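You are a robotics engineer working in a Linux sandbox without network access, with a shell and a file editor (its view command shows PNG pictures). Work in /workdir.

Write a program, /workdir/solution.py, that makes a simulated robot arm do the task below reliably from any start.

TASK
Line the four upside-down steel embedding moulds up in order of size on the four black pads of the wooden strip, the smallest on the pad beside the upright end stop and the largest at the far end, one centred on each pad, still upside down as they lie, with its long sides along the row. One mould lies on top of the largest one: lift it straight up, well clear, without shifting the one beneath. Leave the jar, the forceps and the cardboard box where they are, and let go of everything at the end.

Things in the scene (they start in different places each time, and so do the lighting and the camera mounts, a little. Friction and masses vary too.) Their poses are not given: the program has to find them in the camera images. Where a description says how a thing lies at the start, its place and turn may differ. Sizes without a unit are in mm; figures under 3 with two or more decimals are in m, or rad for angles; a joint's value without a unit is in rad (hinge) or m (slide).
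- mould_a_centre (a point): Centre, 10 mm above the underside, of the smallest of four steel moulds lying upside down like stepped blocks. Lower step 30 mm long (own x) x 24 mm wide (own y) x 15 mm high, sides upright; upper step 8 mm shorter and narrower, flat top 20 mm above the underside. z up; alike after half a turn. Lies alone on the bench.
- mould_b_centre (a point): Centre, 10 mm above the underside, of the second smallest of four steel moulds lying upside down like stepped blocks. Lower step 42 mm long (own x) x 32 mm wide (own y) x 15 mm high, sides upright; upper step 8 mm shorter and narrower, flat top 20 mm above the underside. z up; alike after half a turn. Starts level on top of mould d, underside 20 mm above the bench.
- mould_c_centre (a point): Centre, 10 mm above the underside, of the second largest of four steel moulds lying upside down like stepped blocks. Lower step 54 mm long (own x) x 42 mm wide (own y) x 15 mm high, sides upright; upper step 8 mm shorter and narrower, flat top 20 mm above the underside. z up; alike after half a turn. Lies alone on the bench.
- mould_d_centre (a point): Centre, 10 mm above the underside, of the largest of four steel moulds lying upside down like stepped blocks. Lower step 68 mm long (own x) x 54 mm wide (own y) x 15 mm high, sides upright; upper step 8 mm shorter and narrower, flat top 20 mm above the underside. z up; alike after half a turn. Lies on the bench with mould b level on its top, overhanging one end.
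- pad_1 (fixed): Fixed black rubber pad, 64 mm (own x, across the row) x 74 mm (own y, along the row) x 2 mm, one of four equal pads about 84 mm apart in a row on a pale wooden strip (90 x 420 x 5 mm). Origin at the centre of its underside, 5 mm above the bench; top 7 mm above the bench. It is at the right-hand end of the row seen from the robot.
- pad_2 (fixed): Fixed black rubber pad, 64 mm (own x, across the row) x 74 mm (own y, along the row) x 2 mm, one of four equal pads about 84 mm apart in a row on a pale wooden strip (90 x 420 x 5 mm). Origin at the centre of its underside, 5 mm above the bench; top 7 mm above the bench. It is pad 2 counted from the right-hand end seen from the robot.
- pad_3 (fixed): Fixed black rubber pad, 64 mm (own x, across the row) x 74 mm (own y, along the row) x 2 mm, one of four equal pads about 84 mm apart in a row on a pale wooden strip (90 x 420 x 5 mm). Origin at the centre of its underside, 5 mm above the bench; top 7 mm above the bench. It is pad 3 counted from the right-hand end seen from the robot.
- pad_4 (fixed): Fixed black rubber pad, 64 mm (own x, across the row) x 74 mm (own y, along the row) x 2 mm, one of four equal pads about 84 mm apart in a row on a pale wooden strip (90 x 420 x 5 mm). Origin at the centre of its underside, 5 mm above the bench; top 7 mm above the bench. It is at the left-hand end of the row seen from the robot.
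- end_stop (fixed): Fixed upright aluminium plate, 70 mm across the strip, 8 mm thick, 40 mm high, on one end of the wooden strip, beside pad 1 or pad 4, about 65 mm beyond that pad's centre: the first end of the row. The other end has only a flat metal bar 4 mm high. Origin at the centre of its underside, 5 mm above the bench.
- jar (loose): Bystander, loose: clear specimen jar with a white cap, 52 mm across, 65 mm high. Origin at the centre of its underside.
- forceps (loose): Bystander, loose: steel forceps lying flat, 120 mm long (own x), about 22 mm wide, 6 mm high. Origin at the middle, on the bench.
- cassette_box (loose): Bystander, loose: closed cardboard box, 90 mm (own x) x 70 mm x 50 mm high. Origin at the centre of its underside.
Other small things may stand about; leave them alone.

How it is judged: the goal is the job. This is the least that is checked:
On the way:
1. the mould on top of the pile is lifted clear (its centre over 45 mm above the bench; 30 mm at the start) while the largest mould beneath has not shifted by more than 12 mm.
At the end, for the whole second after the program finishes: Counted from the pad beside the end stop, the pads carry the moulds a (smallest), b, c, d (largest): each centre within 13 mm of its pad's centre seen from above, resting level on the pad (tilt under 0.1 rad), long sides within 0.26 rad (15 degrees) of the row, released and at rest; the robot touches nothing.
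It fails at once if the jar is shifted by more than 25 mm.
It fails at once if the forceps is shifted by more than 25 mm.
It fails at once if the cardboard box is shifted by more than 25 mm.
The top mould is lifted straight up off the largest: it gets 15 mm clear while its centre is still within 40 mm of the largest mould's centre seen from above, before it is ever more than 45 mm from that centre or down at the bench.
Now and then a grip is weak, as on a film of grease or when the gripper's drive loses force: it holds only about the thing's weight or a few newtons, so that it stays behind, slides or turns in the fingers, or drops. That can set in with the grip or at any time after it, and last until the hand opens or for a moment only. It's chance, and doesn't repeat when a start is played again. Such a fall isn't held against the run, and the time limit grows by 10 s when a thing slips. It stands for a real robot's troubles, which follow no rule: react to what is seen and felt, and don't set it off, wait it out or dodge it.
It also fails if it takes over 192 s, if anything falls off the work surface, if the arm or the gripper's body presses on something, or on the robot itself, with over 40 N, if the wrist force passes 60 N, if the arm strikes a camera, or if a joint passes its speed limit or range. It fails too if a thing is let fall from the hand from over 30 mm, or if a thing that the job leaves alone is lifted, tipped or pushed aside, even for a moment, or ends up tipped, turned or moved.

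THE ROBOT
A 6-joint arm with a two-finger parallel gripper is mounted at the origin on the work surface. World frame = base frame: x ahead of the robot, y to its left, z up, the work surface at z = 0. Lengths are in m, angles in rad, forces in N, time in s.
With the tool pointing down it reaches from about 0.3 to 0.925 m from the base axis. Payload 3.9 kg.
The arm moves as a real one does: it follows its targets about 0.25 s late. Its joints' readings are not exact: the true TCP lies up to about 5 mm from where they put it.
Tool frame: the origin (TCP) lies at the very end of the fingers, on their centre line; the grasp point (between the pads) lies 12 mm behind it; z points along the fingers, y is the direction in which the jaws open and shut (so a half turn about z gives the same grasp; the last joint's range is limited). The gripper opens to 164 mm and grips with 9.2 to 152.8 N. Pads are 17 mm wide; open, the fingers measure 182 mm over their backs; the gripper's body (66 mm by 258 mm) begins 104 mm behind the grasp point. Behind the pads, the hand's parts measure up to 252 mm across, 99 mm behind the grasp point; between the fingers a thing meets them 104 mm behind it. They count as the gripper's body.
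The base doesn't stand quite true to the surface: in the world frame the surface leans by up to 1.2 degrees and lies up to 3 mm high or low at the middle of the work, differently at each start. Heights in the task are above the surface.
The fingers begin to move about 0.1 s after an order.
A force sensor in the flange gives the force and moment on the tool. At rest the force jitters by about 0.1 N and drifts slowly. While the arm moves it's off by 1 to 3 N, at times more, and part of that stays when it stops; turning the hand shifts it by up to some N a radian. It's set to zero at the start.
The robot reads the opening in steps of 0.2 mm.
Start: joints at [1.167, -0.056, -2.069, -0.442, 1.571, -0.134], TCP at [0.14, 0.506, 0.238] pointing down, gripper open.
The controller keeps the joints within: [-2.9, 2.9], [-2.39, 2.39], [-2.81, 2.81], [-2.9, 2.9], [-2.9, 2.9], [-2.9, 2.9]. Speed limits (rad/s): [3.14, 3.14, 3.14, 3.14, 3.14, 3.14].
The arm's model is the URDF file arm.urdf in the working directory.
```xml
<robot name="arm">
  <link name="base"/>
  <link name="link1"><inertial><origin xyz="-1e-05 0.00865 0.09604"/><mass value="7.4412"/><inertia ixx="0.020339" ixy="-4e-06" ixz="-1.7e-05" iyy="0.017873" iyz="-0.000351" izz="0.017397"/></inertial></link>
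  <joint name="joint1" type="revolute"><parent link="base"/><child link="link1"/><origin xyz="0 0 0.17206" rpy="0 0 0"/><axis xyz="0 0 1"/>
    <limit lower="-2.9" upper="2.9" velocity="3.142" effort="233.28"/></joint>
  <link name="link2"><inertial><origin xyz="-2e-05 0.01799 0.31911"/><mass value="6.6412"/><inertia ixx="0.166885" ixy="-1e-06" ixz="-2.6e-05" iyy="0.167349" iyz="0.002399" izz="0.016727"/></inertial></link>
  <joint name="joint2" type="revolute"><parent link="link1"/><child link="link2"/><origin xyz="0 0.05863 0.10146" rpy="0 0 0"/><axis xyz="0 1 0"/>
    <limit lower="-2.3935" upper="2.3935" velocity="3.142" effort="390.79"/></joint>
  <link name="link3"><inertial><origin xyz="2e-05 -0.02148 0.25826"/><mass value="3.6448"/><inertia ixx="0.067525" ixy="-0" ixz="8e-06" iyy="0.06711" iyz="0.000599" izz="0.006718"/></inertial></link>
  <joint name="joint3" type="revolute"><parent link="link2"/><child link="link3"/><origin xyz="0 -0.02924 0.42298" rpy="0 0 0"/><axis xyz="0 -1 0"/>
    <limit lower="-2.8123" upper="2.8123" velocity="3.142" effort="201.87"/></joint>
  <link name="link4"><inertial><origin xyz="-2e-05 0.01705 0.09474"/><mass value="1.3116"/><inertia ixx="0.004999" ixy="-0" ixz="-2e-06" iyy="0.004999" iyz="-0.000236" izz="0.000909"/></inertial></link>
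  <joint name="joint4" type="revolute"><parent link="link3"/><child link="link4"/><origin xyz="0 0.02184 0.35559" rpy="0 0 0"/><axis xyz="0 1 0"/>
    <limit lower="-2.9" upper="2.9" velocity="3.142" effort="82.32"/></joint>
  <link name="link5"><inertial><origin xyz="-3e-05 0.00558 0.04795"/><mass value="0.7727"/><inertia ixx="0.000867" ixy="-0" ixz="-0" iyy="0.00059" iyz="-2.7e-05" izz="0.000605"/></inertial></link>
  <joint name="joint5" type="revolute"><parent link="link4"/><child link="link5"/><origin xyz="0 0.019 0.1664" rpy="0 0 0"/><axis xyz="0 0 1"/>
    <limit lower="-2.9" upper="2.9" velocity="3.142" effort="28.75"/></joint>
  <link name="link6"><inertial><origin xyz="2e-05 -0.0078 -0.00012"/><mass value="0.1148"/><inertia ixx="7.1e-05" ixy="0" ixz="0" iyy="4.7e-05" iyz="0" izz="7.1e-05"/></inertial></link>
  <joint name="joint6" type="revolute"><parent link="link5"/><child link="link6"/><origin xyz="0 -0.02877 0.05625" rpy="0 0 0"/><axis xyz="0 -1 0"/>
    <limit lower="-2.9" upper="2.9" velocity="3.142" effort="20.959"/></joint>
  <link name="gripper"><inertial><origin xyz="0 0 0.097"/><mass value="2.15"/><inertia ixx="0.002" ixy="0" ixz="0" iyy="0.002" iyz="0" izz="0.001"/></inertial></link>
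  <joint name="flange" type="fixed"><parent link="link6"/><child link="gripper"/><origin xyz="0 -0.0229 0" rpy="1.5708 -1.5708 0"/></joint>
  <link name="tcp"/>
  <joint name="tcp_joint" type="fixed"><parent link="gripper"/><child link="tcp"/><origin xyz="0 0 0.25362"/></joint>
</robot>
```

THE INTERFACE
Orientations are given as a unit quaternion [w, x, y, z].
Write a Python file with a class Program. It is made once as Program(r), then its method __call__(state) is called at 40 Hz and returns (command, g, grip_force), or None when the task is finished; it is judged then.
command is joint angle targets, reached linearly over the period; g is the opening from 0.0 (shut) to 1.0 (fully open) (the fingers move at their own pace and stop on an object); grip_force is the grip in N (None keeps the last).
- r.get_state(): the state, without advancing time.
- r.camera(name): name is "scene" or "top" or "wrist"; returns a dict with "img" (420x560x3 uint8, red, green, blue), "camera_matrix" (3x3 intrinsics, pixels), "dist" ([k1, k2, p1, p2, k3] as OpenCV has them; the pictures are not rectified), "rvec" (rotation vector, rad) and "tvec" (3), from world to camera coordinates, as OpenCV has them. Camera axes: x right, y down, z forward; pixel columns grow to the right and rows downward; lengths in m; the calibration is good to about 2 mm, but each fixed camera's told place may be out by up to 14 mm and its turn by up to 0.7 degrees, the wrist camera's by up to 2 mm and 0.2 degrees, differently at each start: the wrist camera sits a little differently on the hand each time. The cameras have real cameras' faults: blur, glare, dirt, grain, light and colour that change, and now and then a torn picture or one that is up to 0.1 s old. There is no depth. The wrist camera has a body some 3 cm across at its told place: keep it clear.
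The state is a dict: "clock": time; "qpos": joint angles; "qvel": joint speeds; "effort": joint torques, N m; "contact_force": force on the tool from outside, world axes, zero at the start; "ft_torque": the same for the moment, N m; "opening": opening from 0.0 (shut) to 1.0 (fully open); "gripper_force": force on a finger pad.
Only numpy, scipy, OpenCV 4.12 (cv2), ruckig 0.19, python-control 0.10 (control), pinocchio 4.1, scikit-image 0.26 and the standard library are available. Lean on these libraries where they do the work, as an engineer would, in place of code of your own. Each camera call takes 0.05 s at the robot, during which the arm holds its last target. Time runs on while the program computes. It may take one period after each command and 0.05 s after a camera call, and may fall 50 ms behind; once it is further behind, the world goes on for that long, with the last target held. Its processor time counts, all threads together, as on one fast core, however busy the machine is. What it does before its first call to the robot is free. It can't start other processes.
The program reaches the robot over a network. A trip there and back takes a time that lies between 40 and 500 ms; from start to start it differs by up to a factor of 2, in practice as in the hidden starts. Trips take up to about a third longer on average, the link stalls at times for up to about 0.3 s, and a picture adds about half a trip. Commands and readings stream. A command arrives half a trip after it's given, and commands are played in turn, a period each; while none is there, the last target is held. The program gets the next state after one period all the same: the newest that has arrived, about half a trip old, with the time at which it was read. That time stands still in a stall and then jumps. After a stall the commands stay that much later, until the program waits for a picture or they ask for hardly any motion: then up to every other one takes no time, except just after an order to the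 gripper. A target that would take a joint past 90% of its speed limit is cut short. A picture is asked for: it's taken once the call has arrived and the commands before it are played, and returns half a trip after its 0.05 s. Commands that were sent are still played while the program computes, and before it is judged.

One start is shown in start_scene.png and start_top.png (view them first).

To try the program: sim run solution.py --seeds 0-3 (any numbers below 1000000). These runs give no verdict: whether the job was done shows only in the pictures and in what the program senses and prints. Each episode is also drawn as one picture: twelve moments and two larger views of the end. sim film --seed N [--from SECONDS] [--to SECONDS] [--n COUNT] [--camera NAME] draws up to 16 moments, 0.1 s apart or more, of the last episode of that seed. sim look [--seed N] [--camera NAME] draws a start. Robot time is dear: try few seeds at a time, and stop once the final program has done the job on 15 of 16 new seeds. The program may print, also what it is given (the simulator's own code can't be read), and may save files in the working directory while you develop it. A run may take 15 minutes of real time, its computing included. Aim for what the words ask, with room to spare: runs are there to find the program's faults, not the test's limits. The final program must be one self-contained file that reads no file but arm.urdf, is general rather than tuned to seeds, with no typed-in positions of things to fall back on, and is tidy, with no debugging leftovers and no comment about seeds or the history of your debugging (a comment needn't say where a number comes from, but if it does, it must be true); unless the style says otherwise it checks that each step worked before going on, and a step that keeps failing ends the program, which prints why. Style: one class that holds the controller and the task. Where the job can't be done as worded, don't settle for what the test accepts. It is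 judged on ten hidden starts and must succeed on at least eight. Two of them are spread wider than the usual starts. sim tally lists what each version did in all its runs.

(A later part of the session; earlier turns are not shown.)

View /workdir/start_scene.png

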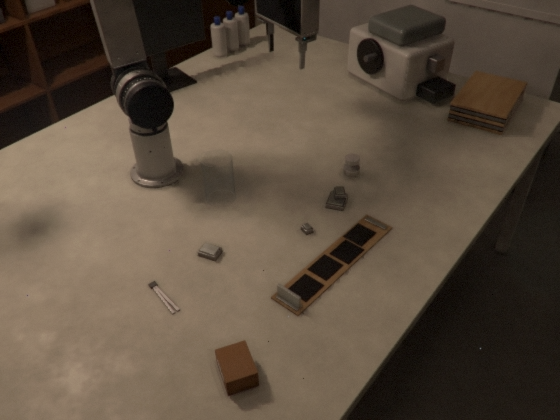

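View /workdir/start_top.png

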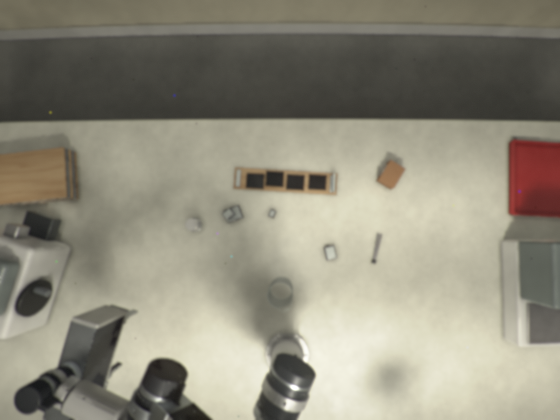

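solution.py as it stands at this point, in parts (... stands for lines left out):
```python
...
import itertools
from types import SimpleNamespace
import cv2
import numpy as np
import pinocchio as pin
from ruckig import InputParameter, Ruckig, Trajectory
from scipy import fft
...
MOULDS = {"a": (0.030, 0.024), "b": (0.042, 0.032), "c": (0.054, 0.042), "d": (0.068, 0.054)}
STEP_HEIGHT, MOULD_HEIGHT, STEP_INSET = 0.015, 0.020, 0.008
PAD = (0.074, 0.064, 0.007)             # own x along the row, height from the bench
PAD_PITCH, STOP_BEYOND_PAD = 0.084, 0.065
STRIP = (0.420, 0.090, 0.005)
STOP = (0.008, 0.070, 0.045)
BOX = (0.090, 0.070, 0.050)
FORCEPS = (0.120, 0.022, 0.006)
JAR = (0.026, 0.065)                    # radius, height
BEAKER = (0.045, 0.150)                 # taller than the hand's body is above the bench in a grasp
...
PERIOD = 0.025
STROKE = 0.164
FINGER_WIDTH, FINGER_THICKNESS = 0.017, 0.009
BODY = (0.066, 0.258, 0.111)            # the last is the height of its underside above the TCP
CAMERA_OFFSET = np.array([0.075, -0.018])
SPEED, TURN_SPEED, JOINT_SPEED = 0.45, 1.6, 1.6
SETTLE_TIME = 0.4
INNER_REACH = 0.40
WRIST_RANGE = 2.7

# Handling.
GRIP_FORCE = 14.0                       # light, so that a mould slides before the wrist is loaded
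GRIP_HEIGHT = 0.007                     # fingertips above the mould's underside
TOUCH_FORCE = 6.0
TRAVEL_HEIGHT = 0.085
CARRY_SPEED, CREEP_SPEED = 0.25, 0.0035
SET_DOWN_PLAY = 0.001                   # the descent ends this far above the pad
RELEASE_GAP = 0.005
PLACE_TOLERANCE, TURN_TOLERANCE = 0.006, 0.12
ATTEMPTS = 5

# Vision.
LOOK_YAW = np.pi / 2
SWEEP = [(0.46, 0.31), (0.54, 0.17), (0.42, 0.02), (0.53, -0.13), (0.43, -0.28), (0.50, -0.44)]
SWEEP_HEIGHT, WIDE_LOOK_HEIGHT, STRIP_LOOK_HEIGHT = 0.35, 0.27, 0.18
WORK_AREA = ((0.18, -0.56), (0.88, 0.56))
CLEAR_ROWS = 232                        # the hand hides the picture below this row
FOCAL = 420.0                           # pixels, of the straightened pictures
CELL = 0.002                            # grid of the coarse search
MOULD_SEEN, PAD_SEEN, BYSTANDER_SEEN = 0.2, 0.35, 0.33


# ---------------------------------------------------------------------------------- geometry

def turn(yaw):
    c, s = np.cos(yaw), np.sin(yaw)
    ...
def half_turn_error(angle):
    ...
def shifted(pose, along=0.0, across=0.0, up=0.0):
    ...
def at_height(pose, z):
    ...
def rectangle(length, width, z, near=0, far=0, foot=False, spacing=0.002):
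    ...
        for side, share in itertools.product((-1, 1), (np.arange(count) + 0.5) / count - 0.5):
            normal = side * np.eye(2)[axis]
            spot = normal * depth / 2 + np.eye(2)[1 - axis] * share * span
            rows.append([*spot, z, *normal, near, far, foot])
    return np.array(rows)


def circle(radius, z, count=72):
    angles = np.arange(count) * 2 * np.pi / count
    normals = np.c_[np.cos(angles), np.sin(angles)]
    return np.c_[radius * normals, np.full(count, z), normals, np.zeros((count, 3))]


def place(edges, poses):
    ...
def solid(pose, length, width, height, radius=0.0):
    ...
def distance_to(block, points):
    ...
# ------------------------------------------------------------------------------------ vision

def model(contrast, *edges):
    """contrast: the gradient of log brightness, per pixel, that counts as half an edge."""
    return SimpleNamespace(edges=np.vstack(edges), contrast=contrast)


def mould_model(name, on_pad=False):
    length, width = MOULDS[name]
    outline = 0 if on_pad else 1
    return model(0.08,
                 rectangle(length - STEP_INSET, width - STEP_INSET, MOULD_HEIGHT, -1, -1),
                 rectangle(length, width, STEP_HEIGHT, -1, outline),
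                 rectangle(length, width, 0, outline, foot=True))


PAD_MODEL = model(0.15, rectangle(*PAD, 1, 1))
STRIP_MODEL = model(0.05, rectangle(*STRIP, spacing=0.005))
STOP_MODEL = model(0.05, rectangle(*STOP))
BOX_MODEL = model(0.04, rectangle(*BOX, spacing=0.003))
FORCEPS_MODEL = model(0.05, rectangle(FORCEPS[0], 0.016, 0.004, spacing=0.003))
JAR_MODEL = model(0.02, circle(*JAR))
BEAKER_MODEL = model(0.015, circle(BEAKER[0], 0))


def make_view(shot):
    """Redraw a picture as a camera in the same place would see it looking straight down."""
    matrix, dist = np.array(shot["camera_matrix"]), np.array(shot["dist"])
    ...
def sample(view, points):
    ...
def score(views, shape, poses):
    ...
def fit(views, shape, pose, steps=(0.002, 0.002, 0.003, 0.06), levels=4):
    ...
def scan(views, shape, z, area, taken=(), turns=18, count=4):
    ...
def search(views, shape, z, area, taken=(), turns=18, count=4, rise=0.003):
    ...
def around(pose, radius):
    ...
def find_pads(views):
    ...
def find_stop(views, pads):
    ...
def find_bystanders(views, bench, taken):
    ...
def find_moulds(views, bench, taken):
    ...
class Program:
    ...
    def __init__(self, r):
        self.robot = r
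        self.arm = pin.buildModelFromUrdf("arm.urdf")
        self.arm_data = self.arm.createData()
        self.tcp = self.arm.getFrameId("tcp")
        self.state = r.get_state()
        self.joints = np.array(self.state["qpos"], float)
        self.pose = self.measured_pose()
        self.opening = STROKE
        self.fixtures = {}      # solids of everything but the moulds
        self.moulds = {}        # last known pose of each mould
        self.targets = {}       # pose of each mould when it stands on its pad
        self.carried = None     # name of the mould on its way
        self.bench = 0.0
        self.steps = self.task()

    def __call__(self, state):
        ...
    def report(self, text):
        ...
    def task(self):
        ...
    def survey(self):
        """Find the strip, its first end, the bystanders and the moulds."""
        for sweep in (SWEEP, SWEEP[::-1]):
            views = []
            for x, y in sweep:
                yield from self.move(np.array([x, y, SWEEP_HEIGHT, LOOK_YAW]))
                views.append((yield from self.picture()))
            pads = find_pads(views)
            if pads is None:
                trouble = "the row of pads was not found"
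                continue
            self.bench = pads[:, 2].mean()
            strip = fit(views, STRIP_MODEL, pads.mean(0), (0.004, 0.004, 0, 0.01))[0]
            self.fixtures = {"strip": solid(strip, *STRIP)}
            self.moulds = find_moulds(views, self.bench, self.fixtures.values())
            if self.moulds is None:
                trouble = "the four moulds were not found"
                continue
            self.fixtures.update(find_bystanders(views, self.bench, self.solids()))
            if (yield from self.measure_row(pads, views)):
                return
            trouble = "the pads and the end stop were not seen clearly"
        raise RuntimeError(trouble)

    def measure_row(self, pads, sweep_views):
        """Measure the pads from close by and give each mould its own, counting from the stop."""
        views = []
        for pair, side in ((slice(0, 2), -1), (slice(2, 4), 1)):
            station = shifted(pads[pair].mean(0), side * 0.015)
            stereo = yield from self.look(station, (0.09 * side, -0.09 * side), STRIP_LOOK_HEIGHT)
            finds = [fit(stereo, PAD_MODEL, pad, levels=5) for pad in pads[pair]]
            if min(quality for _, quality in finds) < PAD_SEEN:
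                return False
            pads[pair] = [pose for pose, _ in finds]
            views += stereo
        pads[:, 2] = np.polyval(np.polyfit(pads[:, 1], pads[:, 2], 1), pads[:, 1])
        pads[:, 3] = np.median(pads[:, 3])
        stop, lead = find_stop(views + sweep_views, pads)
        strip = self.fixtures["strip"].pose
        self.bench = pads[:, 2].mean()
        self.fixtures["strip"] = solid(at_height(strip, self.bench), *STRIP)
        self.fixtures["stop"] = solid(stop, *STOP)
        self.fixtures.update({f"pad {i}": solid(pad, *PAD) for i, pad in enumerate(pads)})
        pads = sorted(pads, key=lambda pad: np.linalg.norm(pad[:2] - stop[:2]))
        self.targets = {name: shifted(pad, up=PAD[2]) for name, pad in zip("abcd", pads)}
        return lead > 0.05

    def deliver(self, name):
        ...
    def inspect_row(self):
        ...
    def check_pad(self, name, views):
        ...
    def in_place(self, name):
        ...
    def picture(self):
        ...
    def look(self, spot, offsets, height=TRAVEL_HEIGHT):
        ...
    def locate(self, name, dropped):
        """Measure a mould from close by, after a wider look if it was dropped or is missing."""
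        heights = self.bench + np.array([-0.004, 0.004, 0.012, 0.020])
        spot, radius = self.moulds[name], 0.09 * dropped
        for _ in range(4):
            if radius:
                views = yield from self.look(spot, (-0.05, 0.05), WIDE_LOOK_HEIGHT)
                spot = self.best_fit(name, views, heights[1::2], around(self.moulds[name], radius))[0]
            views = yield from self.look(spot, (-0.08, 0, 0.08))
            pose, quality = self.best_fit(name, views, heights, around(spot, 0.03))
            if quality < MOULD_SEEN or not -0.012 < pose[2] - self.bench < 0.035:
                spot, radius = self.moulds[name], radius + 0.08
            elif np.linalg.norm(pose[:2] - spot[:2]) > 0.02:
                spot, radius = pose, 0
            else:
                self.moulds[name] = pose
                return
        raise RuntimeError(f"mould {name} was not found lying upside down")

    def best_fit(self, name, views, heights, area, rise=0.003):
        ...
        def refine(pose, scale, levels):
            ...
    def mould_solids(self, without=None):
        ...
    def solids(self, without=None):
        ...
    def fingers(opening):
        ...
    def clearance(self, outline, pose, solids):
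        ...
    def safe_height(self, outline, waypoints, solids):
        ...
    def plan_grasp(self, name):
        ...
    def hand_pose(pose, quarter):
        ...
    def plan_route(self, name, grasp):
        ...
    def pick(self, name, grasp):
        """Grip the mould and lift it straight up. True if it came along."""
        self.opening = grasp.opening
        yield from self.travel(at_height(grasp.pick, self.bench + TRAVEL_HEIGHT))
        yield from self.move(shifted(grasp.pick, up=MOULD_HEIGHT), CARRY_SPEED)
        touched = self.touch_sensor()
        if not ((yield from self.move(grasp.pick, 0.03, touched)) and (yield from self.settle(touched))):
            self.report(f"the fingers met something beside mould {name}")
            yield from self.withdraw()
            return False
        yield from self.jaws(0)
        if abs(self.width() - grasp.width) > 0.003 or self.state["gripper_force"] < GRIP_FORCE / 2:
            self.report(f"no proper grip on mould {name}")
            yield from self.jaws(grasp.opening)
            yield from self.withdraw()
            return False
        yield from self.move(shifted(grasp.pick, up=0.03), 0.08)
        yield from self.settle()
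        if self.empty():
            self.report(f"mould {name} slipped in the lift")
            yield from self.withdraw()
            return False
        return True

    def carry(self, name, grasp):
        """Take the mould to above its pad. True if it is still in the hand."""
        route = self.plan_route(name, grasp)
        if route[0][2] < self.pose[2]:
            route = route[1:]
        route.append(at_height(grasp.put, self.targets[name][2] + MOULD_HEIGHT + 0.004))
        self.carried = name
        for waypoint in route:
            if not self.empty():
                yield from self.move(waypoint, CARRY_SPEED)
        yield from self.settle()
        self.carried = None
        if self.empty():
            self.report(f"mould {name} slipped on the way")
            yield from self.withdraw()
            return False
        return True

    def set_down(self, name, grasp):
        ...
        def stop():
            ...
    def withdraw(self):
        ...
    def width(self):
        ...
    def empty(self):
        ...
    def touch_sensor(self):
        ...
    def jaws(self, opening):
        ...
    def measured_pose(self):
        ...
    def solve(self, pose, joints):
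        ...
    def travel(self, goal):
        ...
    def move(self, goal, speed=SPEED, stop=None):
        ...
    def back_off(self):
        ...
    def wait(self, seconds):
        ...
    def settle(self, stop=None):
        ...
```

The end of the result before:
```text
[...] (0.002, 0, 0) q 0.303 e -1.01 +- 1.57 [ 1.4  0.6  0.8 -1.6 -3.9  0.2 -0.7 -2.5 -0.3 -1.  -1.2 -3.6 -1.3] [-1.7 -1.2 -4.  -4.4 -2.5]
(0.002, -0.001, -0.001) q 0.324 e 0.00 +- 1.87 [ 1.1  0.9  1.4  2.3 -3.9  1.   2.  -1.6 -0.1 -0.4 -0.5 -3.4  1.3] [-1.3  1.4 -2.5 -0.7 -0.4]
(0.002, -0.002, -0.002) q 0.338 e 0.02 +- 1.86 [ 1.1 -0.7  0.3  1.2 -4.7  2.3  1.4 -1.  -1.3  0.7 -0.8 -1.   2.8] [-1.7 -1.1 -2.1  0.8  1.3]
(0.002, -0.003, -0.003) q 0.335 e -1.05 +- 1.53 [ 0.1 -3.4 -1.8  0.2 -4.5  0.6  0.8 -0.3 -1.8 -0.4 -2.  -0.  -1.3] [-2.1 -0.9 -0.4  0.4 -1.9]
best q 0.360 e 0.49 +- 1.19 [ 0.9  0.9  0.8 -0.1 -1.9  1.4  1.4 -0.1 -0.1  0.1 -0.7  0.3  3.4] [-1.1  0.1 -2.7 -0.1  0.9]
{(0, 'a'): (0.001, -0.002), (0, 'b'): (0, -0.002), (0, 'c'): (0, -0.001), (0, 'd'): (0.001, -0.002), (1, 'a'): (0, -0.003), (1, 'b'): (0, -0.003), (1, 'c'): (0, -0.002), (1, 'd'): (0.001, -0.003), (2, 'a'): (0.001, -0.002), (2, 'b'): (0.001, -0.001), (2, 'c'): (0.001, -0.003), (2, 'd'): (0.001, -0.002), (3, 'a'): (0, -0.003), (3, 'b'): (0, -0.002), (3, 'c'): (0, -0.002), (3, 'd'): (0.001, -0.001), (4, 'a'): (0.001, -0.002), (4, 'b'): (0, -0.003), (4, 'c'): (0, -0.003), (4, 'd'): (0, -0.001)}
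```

```bash
cd /workdir; python - <<'E'
s=open('solution.py').read()
def rep(a,b):
    global s
    assert s.count(a)==1,a
    s=s.replace(a,b)
def span(a,b,new):
    global s
    i=s.index(a);j=s.index(b,i);s=s[:i]+new+s[j:]
span("def mould_model(","STRIP_MODEL",'''def mould_model(name, on_pad=False):
    """On the bench a mould's outline is dark on light; on a pad it may be either way round."""
    size = np.array(MOULDS[name])
    outline, change = (size, 0) if on_pad else (size + MOULD_HALO, 1)
    return model(0.08,
                 rectangle(*size - STEP_INSET, MOULD_HEIGHT, -1, -1),
                 rectangle(*outline, STEP_HEIGHT, -1, change),
                 rectangle(*outline, 0, change, foot=True))


PAD_MODEL = model(0.15, rectangle(PAD[0] - PAD_BLEED, PAD[1] - PAD_BLEED, (STRIP[2] + PAD[2]) / 2, 1, 1))
''')
rep("MOULD_SEEN, PAD_SEEN,","MOULD_HALO, PAD_BLEED = 0.0025, 0.0015  # how much larger a mould looks, and smaller a pad\nMOULD_SEEN, PAD_SEEN,")
rep("SET_DOWN_PLAY = 0.001 ","SET_DOWN_PLAY = 0.0005")
span("        yield from self.jaws(0)\n","        yield from self.move(shifted(grasp.pick, up=0.03)",'''        if not (yield from self.grip(name, grasp)):
            yield from self.withdraw()
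            return False
''')
rep("    def carry(self",'''    def grip(self, name, grasp):
        """Close on the mould, again if the grip is weak. False, with open jaws, if there is none."""
        for _ in range(3):
            yield from self.jaws(0)
            fits = abs(self.width() - grasp.width) < 0.003
            if fits and self.state["gripper_force"] > GRIP_FORCE / 2:
                return True
            self.report(f"{'weak' if fits else 'no proper'} grip on mould {name}")
            yield from self.jaws(grasp.opening)
            if not fits:
                break
        return False

    def carry(self''')
rep("""        pads[:, 2] = np.polyval(np.polyfit(pads[:, 1], pads[:, 2], 1), pads[:, 1])
""","""        self.bench_line = np.poly1d(np.polyfit(pads[:, 1], pads[:, 2], 1))
        pads[:, 2] = self.bench_line(pads[:, 1])
""")
rep("        self.bench = 0.0\n","        self.bench = 0.0        # height of the bench under the strip\n        self.bench_line = None  # height of the bench against y\n")
rep("""        heights = self.bench + np.array([-0.004, 0.004, 0.012, 0.020])
        spot, radius = self.moulds[name], 0.09 * dropped
""","""        spot, radius = self.moulds[name], 0.09 * dropped
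        bench = self.bench_line(spot[1])
        heights = bench + np.array([-0.004, 0.004, 0.012, 0.020])
""")
rep("pose[2] - self.bench < 0.035","pose[2] - bench < 0.035")
open('solution.py','w').write(s)
E
cat > dev/t7.py <<'E'
import sys,pickle,glob; sys.path.insert(0,'.')
from solution import *
cv2.setNumThreads(1)
np.set_printoptions(precision=0,suppress=True,linewidth=190)
def foot(r):
    c=circle(r,0);c[:,7]=1;return c
Ms={'cur':JAR_MODEL,'c.01':model(.01,circle(*JAR)),'c.04':model(.04,circle(*JAR)),'foot':model(.02,circle(*JAR),foot(.025)),'r27':model(.02,circle(.027,.065)),'r25':model(.02,circle(.025,.065))}
for fn in sorted(glob.glob('data/r_*'))+['data/s_5.pkl','data/s_6.pkl']:
    V=[make_view(p) for p in pickle.load(open(fn,'rb'))[0][:6]]
    pads=find_pads(V);b=pads[:,2].mean();strip=fit(V, STRIP_MODEL, pads.mean(0), (0.004, 0.004, 0, 0.01))[0]
    tk=[solid(strip,*STRIP)];M=find_moulds(V,b,tk);tk+=[solid(p,*MOULDS[n],.02) for n,p in M.items()]
    B=find_bystanders(V,b,tk);tk+=[B[k] for k in ('box','forceps') if k in B];print(fn,list(B),{n:p[:3]*1e3 for n,p in M.items()})
    for k,m in Ms.items():
      o=[]
      for rise in (0,.004):
        r=search(V,m,b,WORK_AREA,tk,1,count=8,rise=rise);x=[q for p,q in r if np.linalg.norm(p[:2]-r[0][0][:2])>.02]
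        o+=[r[0][0][:3]*1e3,'%.2f vs %.2f'%(r[0][1],x[0] if x else 0)]
      print('   ',k,*o)
E
python dev/t7.py
```

```text
data/r_000.pkl ['box', 'forceps', 'jar', 'beaker'] {'a': array([488., 127.,   3.]), 'b': array([485.,  33.,  23.]), 'c': array([ 397., -233.,   -2.]), 'd': array([469.,  18.,  -6.])}
    cur [550. 348.  -2.] 0.48 vs 0.27 [550. 348.  -2.] 0.48 vs 0.29
    c.01 [550. 347.  -2.] 0.57 vs 0.36 [550. 347.  -4.] 0.57 vs 0.36
    c.04 [550. 348.  -2.] 0.37 vs 0.19 [550. 348.  -2.] 0.37 vs 0.20
    foot [549. 347.  -2.] 0.45 vs 0.26 [551. 346. -10.] 0.45 vs 0.27
    r27 [550. 346.  -2.] 0.44 vs 0.27 [550. 347.  -8.] 0.45 vs 0.28
    r25 [550. 349.  -2.] 0.50 vs 0.27 [551. 349.  -6.] 0.51 vs 0.28
data/r_201108.pkl ['box', 'forceps', 'beaker'] {'a': array([ 410., -253.,   -2.]), 'b': array([530.,  11.,  10.]), 'c': array([553., 274.,  -8.]), 'd': array([528.,  -3.,  -4.])}
    cur [443. 298.  -2.] 0.32 vs 0.24 [442. 300. -18.] 0.35 vs 0.24
    c.01 [442. 298.  -2.] 0.40 vs 0.32 [442. 300. -20.] 0.44 vs 0.37
    c.04 [444. 298.  -2.] 0.25 vs 0.17 [443. 299. -10.] 0.26 vs 0.17
    foot [442. 298.  -2.] 0.33 vs 0.19 [452. 297.  -6.] 0.36 vs 0.20
    r27 [443. 297.  -2.] 0.32 vs 0.23 [441. 298. -10.] 0.33 vs 0.23
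    r25 [445. 299.  -2.] 0.36 vs 0.25 [444. 300. -12.] 0.39 vs 0.30
data/r_502397.pkl ['box', 'forceps', 'jar', 'beaker'] {'a': array([426.,  17.,  -2.]), 'b': array([ 584., -254.,   13.]), 'c': array([372., 281.,   3.]), 'd': array([ 566., -252.,   -9.])}
    cur [469. 384.   0.] 0.46 vs 0.36 [469. 384.  -6.] 0.47 vs 0.41
    c.01 [469. 384.   0.] 0.56 vs 0.44 [469. 384. -10.] 0.56 vs 0.50
    c.04 [469. 384.   0.] 0.36 vs 0.27 [469. 384.  -6.] 0.36 vs 0.30
    foot [470. 383.   0.] 0.45 vs 0.36 [470. 384. -12.] 0.48 vs 0.41
    r27 [469. 384.   0.] 0.44 vs 0.35 [469. 385. -14.] 0.45 vs 0.39
    r25 [471. 384.   0.] 0.48 vs 0.36 [471. 384.   2.] 0.48 vs 0.42
data/r_507957.pkl ['box', 'forceps', 'jar', 'beaker'] {'a': array([442.,  70.,   2.]), 'b': array([ 550., -240.,   17.]), 'c': array([527.,  21.,  -5.]), 'd': array([ 563., -230.,   -3.])}
    cur [515. 426.  -2.] 0.51 vs 0.35 [515. 426.   0.] 0.51 vs 0.37
    c.01 [515. 426.  -2.] 0.61 vs 0.44 [515. 426.   0.] 0.61 vs 0.45
    c.04 [516. 426.  -2.] 0.40 vs 0.25 [515. 426.   0.] 0.40 vs 0.27
    foot [515. 427.  -2.] 0.47 vs 0.24 [513. 420.  23.] 0.54 vs 0.27
    r27 [514. 420.  -2.] 0.46 vs 0.32 [522. 421. -24.] 0.49 vs 0.35
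    r25 [519. 426.  -2.] 0.53 vs 0.37 [522. 426. -26.] 0.56 vs 0.37
data/r_842487.pkl ['box', 'forceps', 'jar', 'beaker'] {'a': array([ 533., -115.,    2.]), 'b': array([583.,  69.,  18.]), 'c': array([457., 103.,   5.]), 'd': array([569.,  64.,   3.])}
    cur [430. 384.   0.] 0.39 vs 0.32 [430. 384.   2.] 0.39 vs 0.34
    c.01 [430. 384.   0.] 0.46 vs 0.40 [430. 384.   2.] 0.46 vs 0.42
    c.04 [430. 384.   0.] 0.31 vs 0.24 [430. 384.   4.] 0.31 vs 0.26
    foot [432. 386.   0.] 0.40 vs 0.34 [431. 387.  -6.] 0.41 vs 0.36
    r27 [429. 385.   0.] 0.35 vs 0.34 [431. 382.  14.] 0.35 vs 0.35
    r25 [432. 385.   0.] 0.42 vs 0.32 [432. 385.  -2.] 0.42 vs 0.36
data/s_5.pkl ['box', 'forceps', 'jar', 'beaker'] {'a': array([492.,  58.,   0.]), 'b': array([ 534., -317.,   23.]), 'c': array([452., 236.,   2.]), 'd': array([ 530., -299.,    0.])}
    cur [518. 334.  -3.] 0.45 vs 0.36 [516. 334. -17.] 0.48 vs 0.36
    c.01 [511. 329.  -3.] 0.54 vs 0.37 [516. 334. -17.] 0.58 vs 0.44
    c.04 [516. 336.  -3.] 0.35 vs 0.28 [516. 334. -17.] 0.38 vs 0.28
    foot [509. 332.  -3.] 0.44 vs 0.27 [516. 336. -11.] 0.45 vs 0.27
    r27 [517. 336.  -3.] 0.43 vs 0.35 [516. 336. -21.] 0.46 vs 0.35
    r25 [516. 334.  -3.] 0.47 vs 0.37 [515. 332. -15.] 0.51 vs 0.32
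data/s_6.pkl ['box', 'forceps', 'jar', 'beaker'] {'a': array([ 542., -158.,    4.]), 'b': array([533.,  82.,  21.]), 'c': array([339., 275.,  -3.]), 'd': array([530.,  96.,   1.])}
    cur [508. 349.   3.] 0.47 vs 0.28 [510. 348. -17.] 0.53 vs 0.33
    c.01 [508. 349.   3.] 0.55 vs 0.36 [513. 351. -17.] 0.63 vs 0.39
    c.04 [508. 349.   3.] 0.37 vs 0.20 [513. 351. -21.] 0.42 vs 0.18
    foot [516. 348.   3.] 0.49 vs 0.29 [509. 349. -13.] 0.51 vs 0.34
    r27 [511. 345.   3.] 0.45 vs 0.30 [509. 348. -21.] 0.50 vs 0.32
    r25 [514. 351.   3.] 0.51 vs 0.30 [512. 351. -11.] 0.63 vs 0.35
```

```bash
cd /workdir; python - <<'E'
s=open('solution.py').read()
def rep(a,b):
    global s
    assert s.count(a)==1,a
    s=s.replace(a,b)
rep("def circle(radius, z, count=72):","def circle(radius, z, foot=False, count=72):")
rep("normals, np.zeros((count, 3))]","normals, np.tile([0, 0, foot], (count, 1))]")
rep("model(0.02, circle(*JAR))","model(0.02, circle(0.025, 0.061), circle(0.025, 0, foot=True))")
open('solution.py','w').write(s)
E
sed -i "s/^Ms=.*/Ms={'cur':JAR_MODEL}/" dev/t7.py; python dev/t7.py | grep -v '^data'
cat > dev/go.sh <<'E'
cat solution.py dev/hook.py $2 > dev/run.py; sim run dev/run.py --seeds $1 | grep -v 'stands on its pad$' | sed -e "s/array//g"
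E
sh dev/go.sh 20-24
```

```text
    cur [551. 349.  -2.] 0.47 vs 0.26 [550. 349.   2.] 0.47 vs 0.27
    cur [444. 300.  -2.] 0.37 vs 0.27 [444. 300.  -6.] 0.38 vs 0.32
    cur [471. 383.   0.] 0.47 vs 0.39 [471. 384. -10.] 0.49 vs 0.42
    cur [521. 421.  -2.] 0.48 vs 0.26 [521. 421.   0.] 0.48 vs 0.28
    cur [432. 385.   0.] 0.45 vs 0.31 [432. 385.   0.] 0.45 vs 0.34
    cur [516. 333.  -3.] 0.46 vs 0.28 [515. 332. -11.] 0.49 vs 0.31
    cur [514. 350.   3.] 0.51 vs 0.29 [511. 351.  -9.] 0.59 vs 0.29
seed 20: ran (124.58 s, 2.94 s of it while the program computed)
  peaks (forces smoothed over 0.04 s; joint_speed as a share of its limit): {'wrist_N': 9.62, 'joint_speed': 0.5}
  printed:
     21.5 s: survey {'a': ([ 654.1, -106.5,    8.7,   90.9]), 'b': ([657.4, -19.3,   7.4,  90.9]), 'c': ([650.8,  60.7,   6.3,  90.9]), 'd': ([657.6, 144.4,   5. ,  90.9])} ['strip', 'box', 'forceps', 'jar', 'beaker', 'stop']
     27.8 s: fit b [423.   56.2  16.3   6.1] 0.37 
     27.8 s: grasp w 32 open 60 h 7.0 room 14.0
     36.0 s: held 31.7 F 14.0 route 2 z 46
     46.6 s: fit b [656.1 -17.5   7.4  91.3] 0.61 [-1.2  1.7  0.   0.4]
     51.9 s: fit d [441.  51.  -5.  -3.] 0.33 
     51.9 s: grasp w 54 open 82 h 7.0 room 14.0
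     60.1 s: held 53.9 F 14.0 route 2 z 33
     70.7 s: fit d [656.6 146.4   5.   90.4] 0.53 [-1.   2.   0.  -0.4]
     76.7 s: fit c [ 435.3 -180.3    0.7  129.2] 0.33 
     76.7 s: grasp w 42 open 70 h 7.0 room 14.0
     84.1 s: held 41.7 F 14.0 route 3 z 45
     95.8 s: fit c [649.5  59.5   6.3  90.9] 0.62 [-1.2 -1.3  0.   0. ]
    101.1 s: fit a [524.5 -16.5  -3.6  67.4] 0.39 
    101.1 s: grasp w 24 open 52 h 7.0 room 14.0
    108.5 s: held 23.8 F 14.0 route 2 z 36
    118.6 s: fit a [ 653.4 -106.     8.7   89.6] 0.57 [-0.8  0.5  0.  -1.3]
    120.4 s: fit a [ 653.1 -106.8    8.7   90. ] 0.64 [-1.  -0.2  0.  -0.9]
    120.4 s: fit b [655.6 -17.8   7.4  90.9] 0.67 [-1.8  1.5  0.   0. ]
    122.4 s: fit c [649.2  59.    6.3  90.9] 0.67 [-1.5 -1.8  0.   0. ]
    122.4 s: fit d [656.4 142.9   5.   90.9] 0.58 [-1.2 -1.5  0.  -0. ]
    122.4 s: all four moulds stand on their pads
    data/r_510104.pkl
seed 21: ran (126.65 s, 3.77 s of it while the program computed)
  peaks (forces smoothed over 0.04 s; joint_speed as a share of its limit): {'wrist_N': 5.89, 'joint_speed': 0.48}
  printed:
     20.3 s: survey {'a': ([ 675.6, -147. ,    4.5,   83.4]), 'b': ([690.4, -66.5,   3.7,  83.4]), 'c': ([700.9,  12.3,   2.9,  83.4]), 'd': ([698.2,  97. ,   2.1,  83.4])} ['strip', 'box', 'forceps', 'jar', 'stop']
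     25.2 s: fit b [436.   53.   17.8  43.4] 0.36 
     25.2 s: grasp w 32 open 60 h 7.0 room 14.0
     32.0 s: held 31.9 F 14.0 route 2 z 48
     42.4 s: fit b [689.6 -64.8   3.7  83. ] 0.62 [-0.8  1.8  0.  -0.4]
     47.4 s: fit d [425.2  36.5  -1.8  50.4] 0.43 
     47.4 s: grasp w 54 open 82 h 7.0 room 14.0
     54.3 s: mould d slipped in the lift
     59.6 s: fit d [428.   34.   -2.1  50.4] 0.43 
     59.6 s: grasp w 54 open 82 h 7.0 room 14.0
     66.7 s: held 53.9 F 14.0 route 2 z 30
     76.7 s: fit d [697.8  99.    2.1  83.4] 0.58 [-0.5  2.   0.   0. ]
     81.7 s: fit c [458.  134.   -1.3  31.3] 0.43 
     81.7 s: grasp w 42 open 70 h 7.0 room 14.0
     88.9 s: held 41.9 F 14.0 route 3 z 31
     99.4 s: fit c [700.4  13.5   2.9  83.4] 0.62 [-0.5  1.2  0.   0. ]
    104.6 s: fit a [ 422.3 -217.     4.1  107. ] 0.42 
    104.6 s: grasp w 24 open 52 h 7.0 room 14.0
    111.0 s: held 23.7 F 14.0 route 2 z 32
    121.1 s: fit a [ 675.1 -147.     4.5   83.9] 0.62 [-0.5  0.   0.   0.4]
    122.8 s: fit a [ 675.4 -147.     4.5   83. ] 0.64 [-0.2  0.   0.  -0.4]
    122.8 s: fit b [689.9 -64.3   3.7  83. ] 0.67 [-0.5  2.3  0.  -0.4]
    124.6 s: fit c [700.6  13.3   2.9  83.4] 0.63 [-0.2  1.   0.   0. ]
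    124.6 s: fit d [697.5  97.    2.1  83.4] 0.59 [-0.8  0.   0.   0. ]
    124.6 s: all four moulds stand on their pads
    data/r_069303.pkl
seed 22: ran (119.29 s, 3.34 s of it while the program computed)
  peaks (forces smoothed over 0.04 s; joint_speed as a share of its limit): {'wrist_N': 7.1, 'joint_speed': 0.51}
  printed:
     21.0 s: survey {'a': ([673.9, 168.9,  -0.2,  93.2]), 'b': ([679.4,  86.9,   0.2,  93.2]), 'c': ([676. ,   5.3,   0.6,  93.2]), 'd': ([687. , -74.9,   1. ,  93.2])} ['strip', 'box', 'forceps', 'jar', 'beaker', 'stop']
     26.2 s: fit b [558.8 -22.8  14.9  49.1] 0.34 
     26.2 s: grasp w 32 open 60 h 7.0 room 14.0
     33.3 s: held 31.7 F 14.0 route 2 z 43
     43.4 s: fit b [678.6  86.9   0.2  93.6] 0.64 [-0.8  0.   0.   0.3]
     48.6 s: fit d [540.2 -31.   -4.   14.7] 0.38 
     48.6 s: grasp w 54 open 82 h 7.0 room 14.0
     56.4 s: held 53.9 F 14.0 route 2 z 28
     66.5 s: fit d [686.5 -74.1   1.   93.4] 0.56 [-0.5  0.7  0.   0.2]
     71.8 s: fit c [ 492.5 -272.3   -3.6  155.6] 0.37 
     71.8 s: grasp w 42 open 70 h 7.0 room 14.0
     80.0 s: held 41.9 F 14.0 route 2 z 48
     91.3 s: fit c [675.2   6.8   0.6  92.6] 0.63 [-0.8  1.5  0.  -0.6]
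     96.6 s: fit a [412.8 215.5  -6.4  84.8] 0.39 
     96.6 s: grasp w 24 open 52 h 7.0 room 14.0
    103.4 s: held 23.8 F 14.0 route 2 z 27
    113.5 s: fit a [673.1 169.9  -0.2  92.6] 0.61 [-0.8  1.   0.  -0.6]
    115.2 s: fit a [672.9 170.1  -0.2  92.6] 0.64 [-1.   1.3  0.  -0.6]
    115.2 s: fit b [678.9  86.9   0.2  93.6] 0.65 [-0.5  0.   0.   0.3]
    117.1 s: fit c [675.    7.    0.6  92.6] 0.65 [-1.   1.7  0.  -0.6]
    117.1 s: fit d [686.5 -73.6   1.   93.4] 0.58 [-0.5  1.3  0.   0.2]
    117.1 s: all four moulds stand on their pads
    data/r_289643.pkl
seed 23: ran (122.08 s, 3.52 s of it while the program computed)
  peaks (forces smoothed over 0.04 s; joint_speed as a share of its limit): {'wrist_N': 2.8, 'joint_speed': 0.49}
  printed:
     21.4 s: survey {'a': ([ 630.6, -213.9,   11.6,   83.7]), 'b': ([ 640.5, -133.5,   10.6,   83.7]), 'c': ([639.6, -50. ,   9.7,  83.7]), 'd': ([656.5,  34.6,   8.7,  83.7])} ['strip', 'box', 'forceps', 'jar', 'stop']
     26.7 s: fit b [414.  100.2  18.3 144.7] 0.36 
     26.7 s: grasp w 32 open 60 h 9.0 room 14.0
     34.1 s: held 31.7 F 14.0 route 2 z 52
     44.8 s: fit b [ 639.8 -134.    10.6   83.9] 0.60 [-0.8 -0.5  0.   0.2]
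     50.5 s: fit d [401.8 115.   -2.6 129.6] 0.39 
     50.5 s: grasp w 54 open 82 h 7.0 room 14.0
     58.1 s: held 53.9 F 14.0 route 2 z 37
     68.8 s: fit d [656.   35.9   8.7  83.4] 0.53 [-0.5  1.3  0.  -0.2]
     74.2 s: fit c [584.5 176.   -1.   26.1] 0.34 
     74.2 s: grasp w 42 open 70 h 7.0 room 14.0
     82.1 s: held 41.7 F 14.0 route 3 z 38
     93.3 s: fit c [639.1 -49.3   9.7  83.4] 0.61 [-0.5  0.8  0.  -0.2]
     98.7 s: fit a [ 405.5 -170.5    1.8   85.7] 0.37 
     98.7 s: grasp w 24 open 52 h 7.0 room 14.0
    105.7 s: held 23.8 F 13.0 route 2 z 39
    116.0 s: fit a [ 629.9 -214.1   11.6   83. ] 0.60 [-0.8 -0.3  0.  -0.6]
    117.8 s: fit a [ 630.1 -214.6   11.6   83. ] 0.60 [-0.5 -0.8  0.  -0.6]
    117.8 s: fit b [ 640.  -133.8   10.6   84.3] 0.63 [-0.5 -0.3  0.   0.6]
    119.8 s: fit c [639.4 -49.8   9.7  83.6] 0.60 [-0.2  0.2  0.  -0.1]
    119.8 s: fit d [655.5  32.1   8.7  83.4] 0.57 [-1.  -2.5  0.  -0.2]
    119.8 s: all four moulds stand on their pads
    data/r_670950.pkl
seed 24: ran (163.13 s, 6.05 s of it while the program computed)
  peaks (forces smoothed over 0.04 s; joint_speed as a share of its limit): {'wrist_N': 7.0, 'joint_speed': 0.51}
  printed:
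     43.5 s: survey {'a': ([539.4, 161.7,   7.5,  90.4]), 'b': ([554.8,  75.2,   6.2,  90.4]), 'c': ([551.5,  -1.1,   5.1,  90.4]), 'd': ([549.6, -87.3,   3.7,  90.4])} ['strip', 'box', 'forceps', 'jar', 'beaker', 'stop']
     48.7 s: fit b [434.5 -42.8  15.9  47.4] 0.33 
     48.7 s: grasp w 32 open 60 h 7.0 room 11.4
     55.7 s: held 31.7 F 14.0 route 2 z 48
     65.8 s: fit b [551.8  77.7   6.2  91.3] 0.58 [-3.   2.5  0.   0.9]
     70.8 s: fit d [431.5 -56.5  -5.4  66.6] 0.37 
     70.8 s: grasp w 54 open 82 h 7.0 room 11.4
     78.1 s: held 53.9 F 14.0 route 2 z 60
     88.6 s: fit d [546.1 -86.    3.7  90.4] 0.52 [-3.5  1.3  0.   0. ]
     93.8 s: fit c [ 329.5 -251.7   -7.9  136.6] 0.36 
     93.8 s: grasp w 42 open 70 h 7.0 room 14.0
    102.2 s: held 41.9 F 14.0 route 2 z 51
    114.0 s: fit c [548.5   5.1   5.1  90. ] 0.58 [-3.   6.2  0.  -0.4]
    114.0 s: mould c does not stand true on its pad
    118.8 s: fit c [548.8   5.1   5.   90. ] 0.58 
    118.8 s: grasp w 42 open 70 h 7.0 room 14.0
    125.6 s: held 41.9 F 14.0 route 2 z 33
    134.6 s: fit c [548.5  -0.9   5.1  90.9] 0.60 [-3.   0.2  0.   0.4]
    140.1 s: fit a [349.  285.2  -0.8 117.9] 0.40 
    140.1 s: grasp w 24 open 52 h 7.0 room 14.0
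    146.7 s: held 23.8 F 13.9 route 3 z 35
    157.1 s: fit a [536.6 161.    7.5  91.3] 0.57 [-2.8 -0.8  0.   0.9]
    158.9 s: fit a [535.9 161.5   7.5  91.3] 0.60 [-3.5 -0.3  0.   0.9]
    158.9 s: fit b [551.8  77.5   6.2  90.9] 0.62 [-3.   2.3  0.   0.4]
    160.8 s: fit c [548.   -0.4   5.1  90.4] 0.60 [-3.5  0.7  0.   0. ]
    160.8 s: fit d [545.6 -85.8   3.7  90.9] 0.54 [-4.   1.5  0.   0.4]
    160.8 s: all four moulds stand on their pads
    data/r_422710.pkl
seed 20 drawn, picture: /workdir/pics/film_18_20.png
seed 21 drawn, picture: /workdir/pics/film_18_21.png
seed 22 drawn, picture: /workdir/pics/film_18_22.png
seed 23 drawn, picture: /workdir/pics/film_18_23.png
seed 24 drawn, picture: /workdir/pics/film_18_24.png
5 run
```

```bash
cd /workdir; cat > dev/t8.py <<'E'
import sys,pickle,glob; sys.path.insert(0,'.')
from solution import *
import solution as so
cv2.setNumThreads(1)
np.set_printoptions(precision=0,suppress=True,linewidth=190)
S=np.array([1e3,1e3,1e3,57.3])
im=[]
for fn in ['data/r_069303.pkl','data/r_670950.pkl','data/r_422710.pkl']:
    P=pickle.load(open(fn,'rb'))[0];V=[make_view(p) for p in P[:10]];im+=[p['img'][:270,:,::-1] for p in P[1:4]]
    if fn.endswith('710.pkl'): im+=[p['img'][:270,:,::-1] for p in P[4:10]]
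    print(fn,[round(p['t']) for p in P[:22]])
    pads=find_pads(V[:6]);print(pads*S);b=pads[:,2].mean();strip=fit(V[:6], STRIP_MODEL, pads.mean(0), (0.004, 0.004, 0, 0.01))[0]
    tk=[solid(strip,*STRIP)];M=find_moulds(V[:6],b,tk);print({n:p*S for n,p in M.items()});tk+=[solid(p,*MOULDS[n],.02) for n,p in M.items()]
    B=find_bystanders(V[:6],b,tk);tk+=[B[k] for k in B if k!='beaker'];print({k:v.pose*S for k,v in B.items()})
    print([(p*S,round(q,2)) for p,q in search(V[:6],BEAKER_MODEL,b,WORK_AREA,tk,1,rise=0)])
    print(find_stop(V,pads),find_stop(V[:6],pads),find_stop(V[6:],pads))
cv2.imwrite('pics/m.png',np.vstack([np.hstack(im[i:i+3]) for i in range(0,15,3)]))
E
python dev/t8.py
```

View /workdir/pics/m.png

```text
data/r_069303.pkl [2, 3, 5, 7, 9, 11, 15, 17, 18, 20, 22, 24, 25, 42, 44, 46, 47, 56, 58, 60, 77, 78]
[[ 675. -145.    0.   83.]
 [ 690.  -65.   -2.   83.]
 [ 700.   14.   -3.   83.]
 [ 698.   98.   -3.   83.]]
{'a': array([ 423., -217.,    7.,  107.]), 'b': array([436.,  54.,  21.,  43.]), 'c': array([458., 134.,   3.,  32.]), 'd': array([425.,  37.,   1.,  50.])}
{'box': array([ 681., -374.,   -2.,  144.]), 'forceps': array([ 456., -327.,   -2.,  163.]), 'jar': array([578., 346.,  -2.,   0.])}
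[(array([502.,  80.,  -2.,   0.]), np.float64(0.24)), (array([ 454., -270.,   -2.,    0.]), np.float64(0.24)), (array([ 638., -280.,   -2.,    0.]), np.float64(0.23)), (array([776.,   3.,  -2.,   0.]), np.float64(0.21))]
(array([ 1., -0.,  0.,  1.]), np.float64(0.20623465791135526)) (array([ 1., -0.,  0.,  1.]), np.float64(0.14738759101511145)) (array([ 1., -0.,  0.,  1.]), np.float64(0.04678045660199409))
data/r_670950.pkl [2, 4, 6, 8, 9, 12, 15, 17, 19, 21, 23, 25, 27, 45, 47, 49, 50, 69, 71, 72, 74, 93]
[[ 630. -213.    6.   83.]
 [ 640. -133.    6.   83.]
 [ 639.  -49.    5.   83.]
 [ 656.   35.    3.   83.]]
{'a': array([ 406., -172.,    8.,   87.]), 'b': array([415.,  99.,  23., 145.]), 'c': array([585., 174.,   0.,  25.]), 'd': array([402., 114.,   3., 130.])}
{'box': array([ 660., -396.,    5.,  163.]), 'forceps': array([ 384., -396.,    5.,  177.]), 'jar': array([570., 327.,   5.,   0.])}
[(array([575.,  97.,   5.,   0.]), np.float64(0.19)), (array([ 539., -234.,    5.,    0.]), np.float64(0.16)), (array([500., 304.,   5.,   0.]), np.float64(0.15)), (array([ 351., -342.,    5.,    0.]), np.float64(0.12))]
(array([ 1., -0.,  0.,  1.]), np.float64(0.12694629969309745)) (array([ 1., -0.,  0.,  1.]), np.float64(0.08743772413774148)) (array([ 1., -0.,  0.,  1.]), np.float64(0.11155757829564472))
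data/r_422710.pkl [2, 3, 5, 7, 9, 11, 16, 17, 19, 21, 24, 26, 28, 30, 31, 33, 38, 40, 42, 43, 45, 47]
[[549. -87.   0.  90.]
 [551.  -1.   0.  90.]
 [554.  76.   2.  90.]
 [539. 162.   0.  90.]]
{'a': array([350., 285.,   5., 117.]), 'b': array([434., -43.,  20.,  47.]), 'c': array([ 331., -253.,   -1.,  137.]), 'd': array([431., -56.,  -1.,  67.])}
{'box': array([ 645., -424.,    0.,  153.]), 'forceps': array([ 425., -389.,    0.,   17.]), 'jar': array([534., 386.,   0.,   0.]), 'beaker': array([253.,  25.,   0.,   0.])}
[(array([253.,  25.,   0.,   0.]), np.float64(0.55)), (array([457.,  19.,   0.,   0.]), np.float64(0.22)), (array([540., 290.,   0.,   0.]), np.float64(0.2)), (array([629.,  64.,   0.,   0.]), np.float64(0.17))]
(array([1., 0., 0., 2.]), np.float64(0.07022367412856206)) (array([1., 0., 0., 2.]), np.float64(0.05724630161128985)) (array([1., 0., 0., 2.]), np.float64(0.11071450392898574))
```

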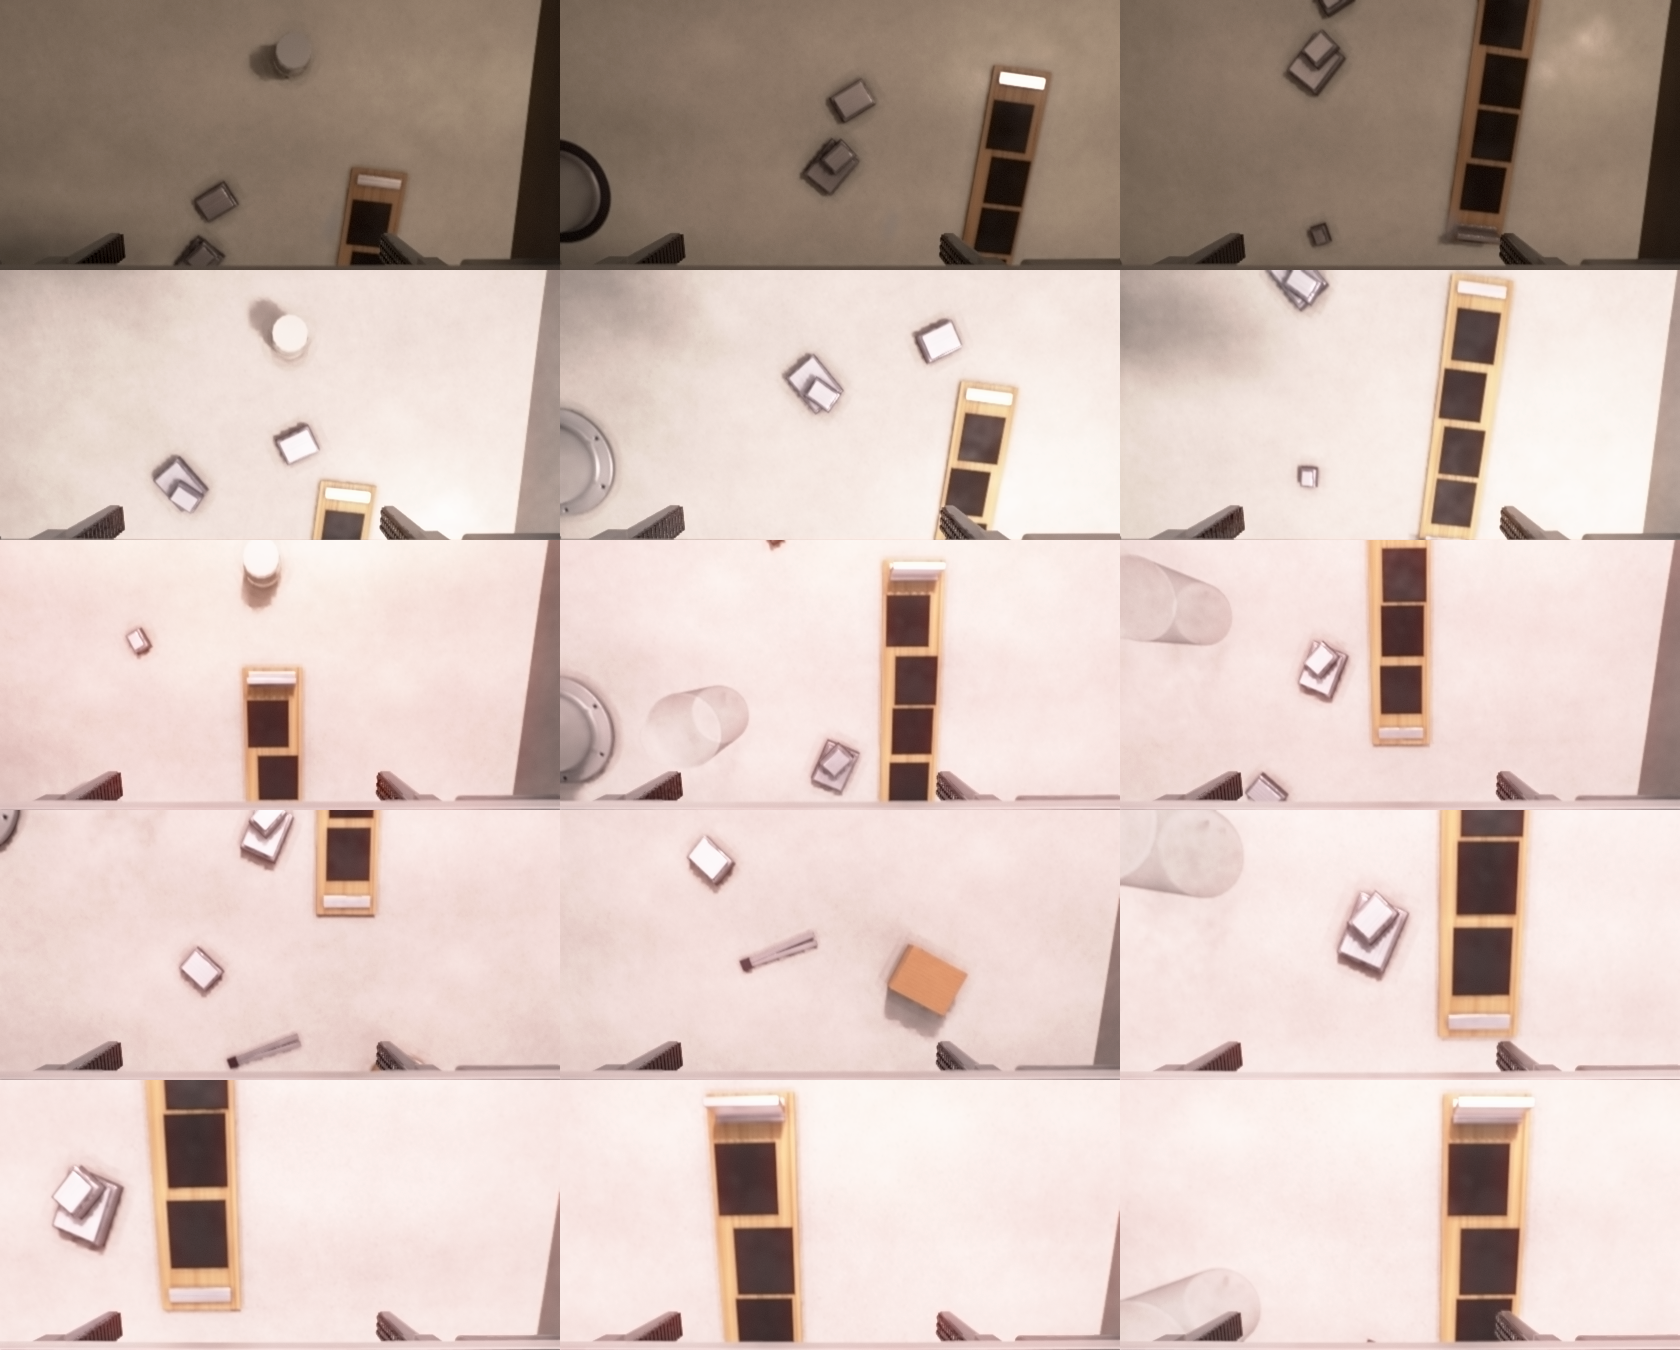

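```bash
cd /workdir; cat > dev/t9.py <<'E'
import sys,pickle,glob; sys.path.insert(0,'.')
from solution import *
cv2.setNumThreads(1)
np.set_printoptions(precision=2,suppress=True,linewidth=190)
def best(views,M,pad,side):
    starts=np.array([shifted(pad, side*STOP_BEYOND_PAD+a,c) for a in np.arange(-.014,.0141,.001) for c in np.arange(-.012,.0121,.003)])
    p,q=fit(views,M,starts[score(views,M,starts).argmax()],(.001,.001,0,0),levels=2); return q,side*((p-pad)[:2]@turn(pad[3]))[0]
Ms={'up':STOP_MODEL,'up10':model(.05,rectangle(.009,.071,.044))}
for w in (.012,.014,.016): Ms['f%d'%(w*1e3)]=model(.05,rectangle(w,.07,.009))
for fn in sorted(glob.glob('data/r_*')):
    P,_,_,T=pickle.load(open(fn,'rb'));V=[make_view(p) for p in P[:10]]
    pads=[shifted(T[n],up=-.007+(.0028 if fn[7:10] in('000','201','502','507','842') else 0)) for n in 'ad'];sg=np.sign(pads[0][1]-pads[1][1])
    print(fn,*['%s %.2f/%.2f (%.0f %.0f)'%(k,a[0],b[0],a[1]*1e3,b[1]*1e3) for k,M in Ms.items() for a,b in [(best(V,M,pads[0],sg),best(V,M,pads[1],-sg))]])
E
python dev/t9.py
```

```text
data/r_000.pkl up 0.48/0.28 (57 71) up10 0.46/0.30 (58 68) f12 0.42/0.49 (66 65) f14 0.42/0.57 (54 65) f16 0.43/0.57 (53 65)
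data/r_069303.pkl up 0.49/0.33 (68 75) up10 0.47/0.34 (68 73) f12 0.37/0.56 (66 69) f14 0.42/0.67 (78 69) f16 0.42/0.69 (79 68)
data/r_201108.pkl up 0.49/0.23 (66 75) up10 0.43/0.23 (66 75) f12 0.35/0.43 (79 68) f14 0.36/0.43 (66 68) f16 0.33/0.41 (67 70)
data/r_289643.pkl up 0.58/0.25 (70 73) up10 0.56/0.26 (70 72) f12 0.46/0.34 (60 66) f14 0.44/0.39 (60 67) f16 0.45/0.42 (74 68)
data/r_422710.pkl up 0.43/0.39 (67 79) up10 0.42/0.38 (67 80) f12 0.38/0.45 (51 79) f14 0.41/0.45 (65 64) f16 0.38/0.50 (65 65)
data/r_502397.pkl up 0.51/0.25 (65 54) up10 0.47/0.24 (66 72) f12 0.40/0.41 (71 66) f14 0.39/0.41 (76 66) f16 0.40/0.38 (77 66)
data/r_507957.pkl up 0.43/0.34 (69 68) up10 0.40/0.35 (70 68) f12 0.36/0.53 (74 64) f14 0.37/0.58 (73 64) f16 0.36/0.54 (73 65)
data/r_510104.pkl up 0.51/0.33 (62 73) up10 0.47/0.35 (63 73) f12 0.44/0.49 (73 69) f14 0.43/0.56 (73 69) f16 0.43/0.53 (52 69)
data/r_670950.pkl up 0.39/0.26 (68 67) up10 0.39/0.28 (68 67) f12 0.35/0.40 (62 78) f14 0.37/0.50 (73 64) f16 0.33/0.55 (73 64)
data/r_842487.pkl up 0.42/0.24 (66 71) up10 0.38/0.25 (66 71) f12 0.34/0.44 (78 68) f14 0.34/0.47 (74 68) f16 0.36/0.40 (75 68)
```

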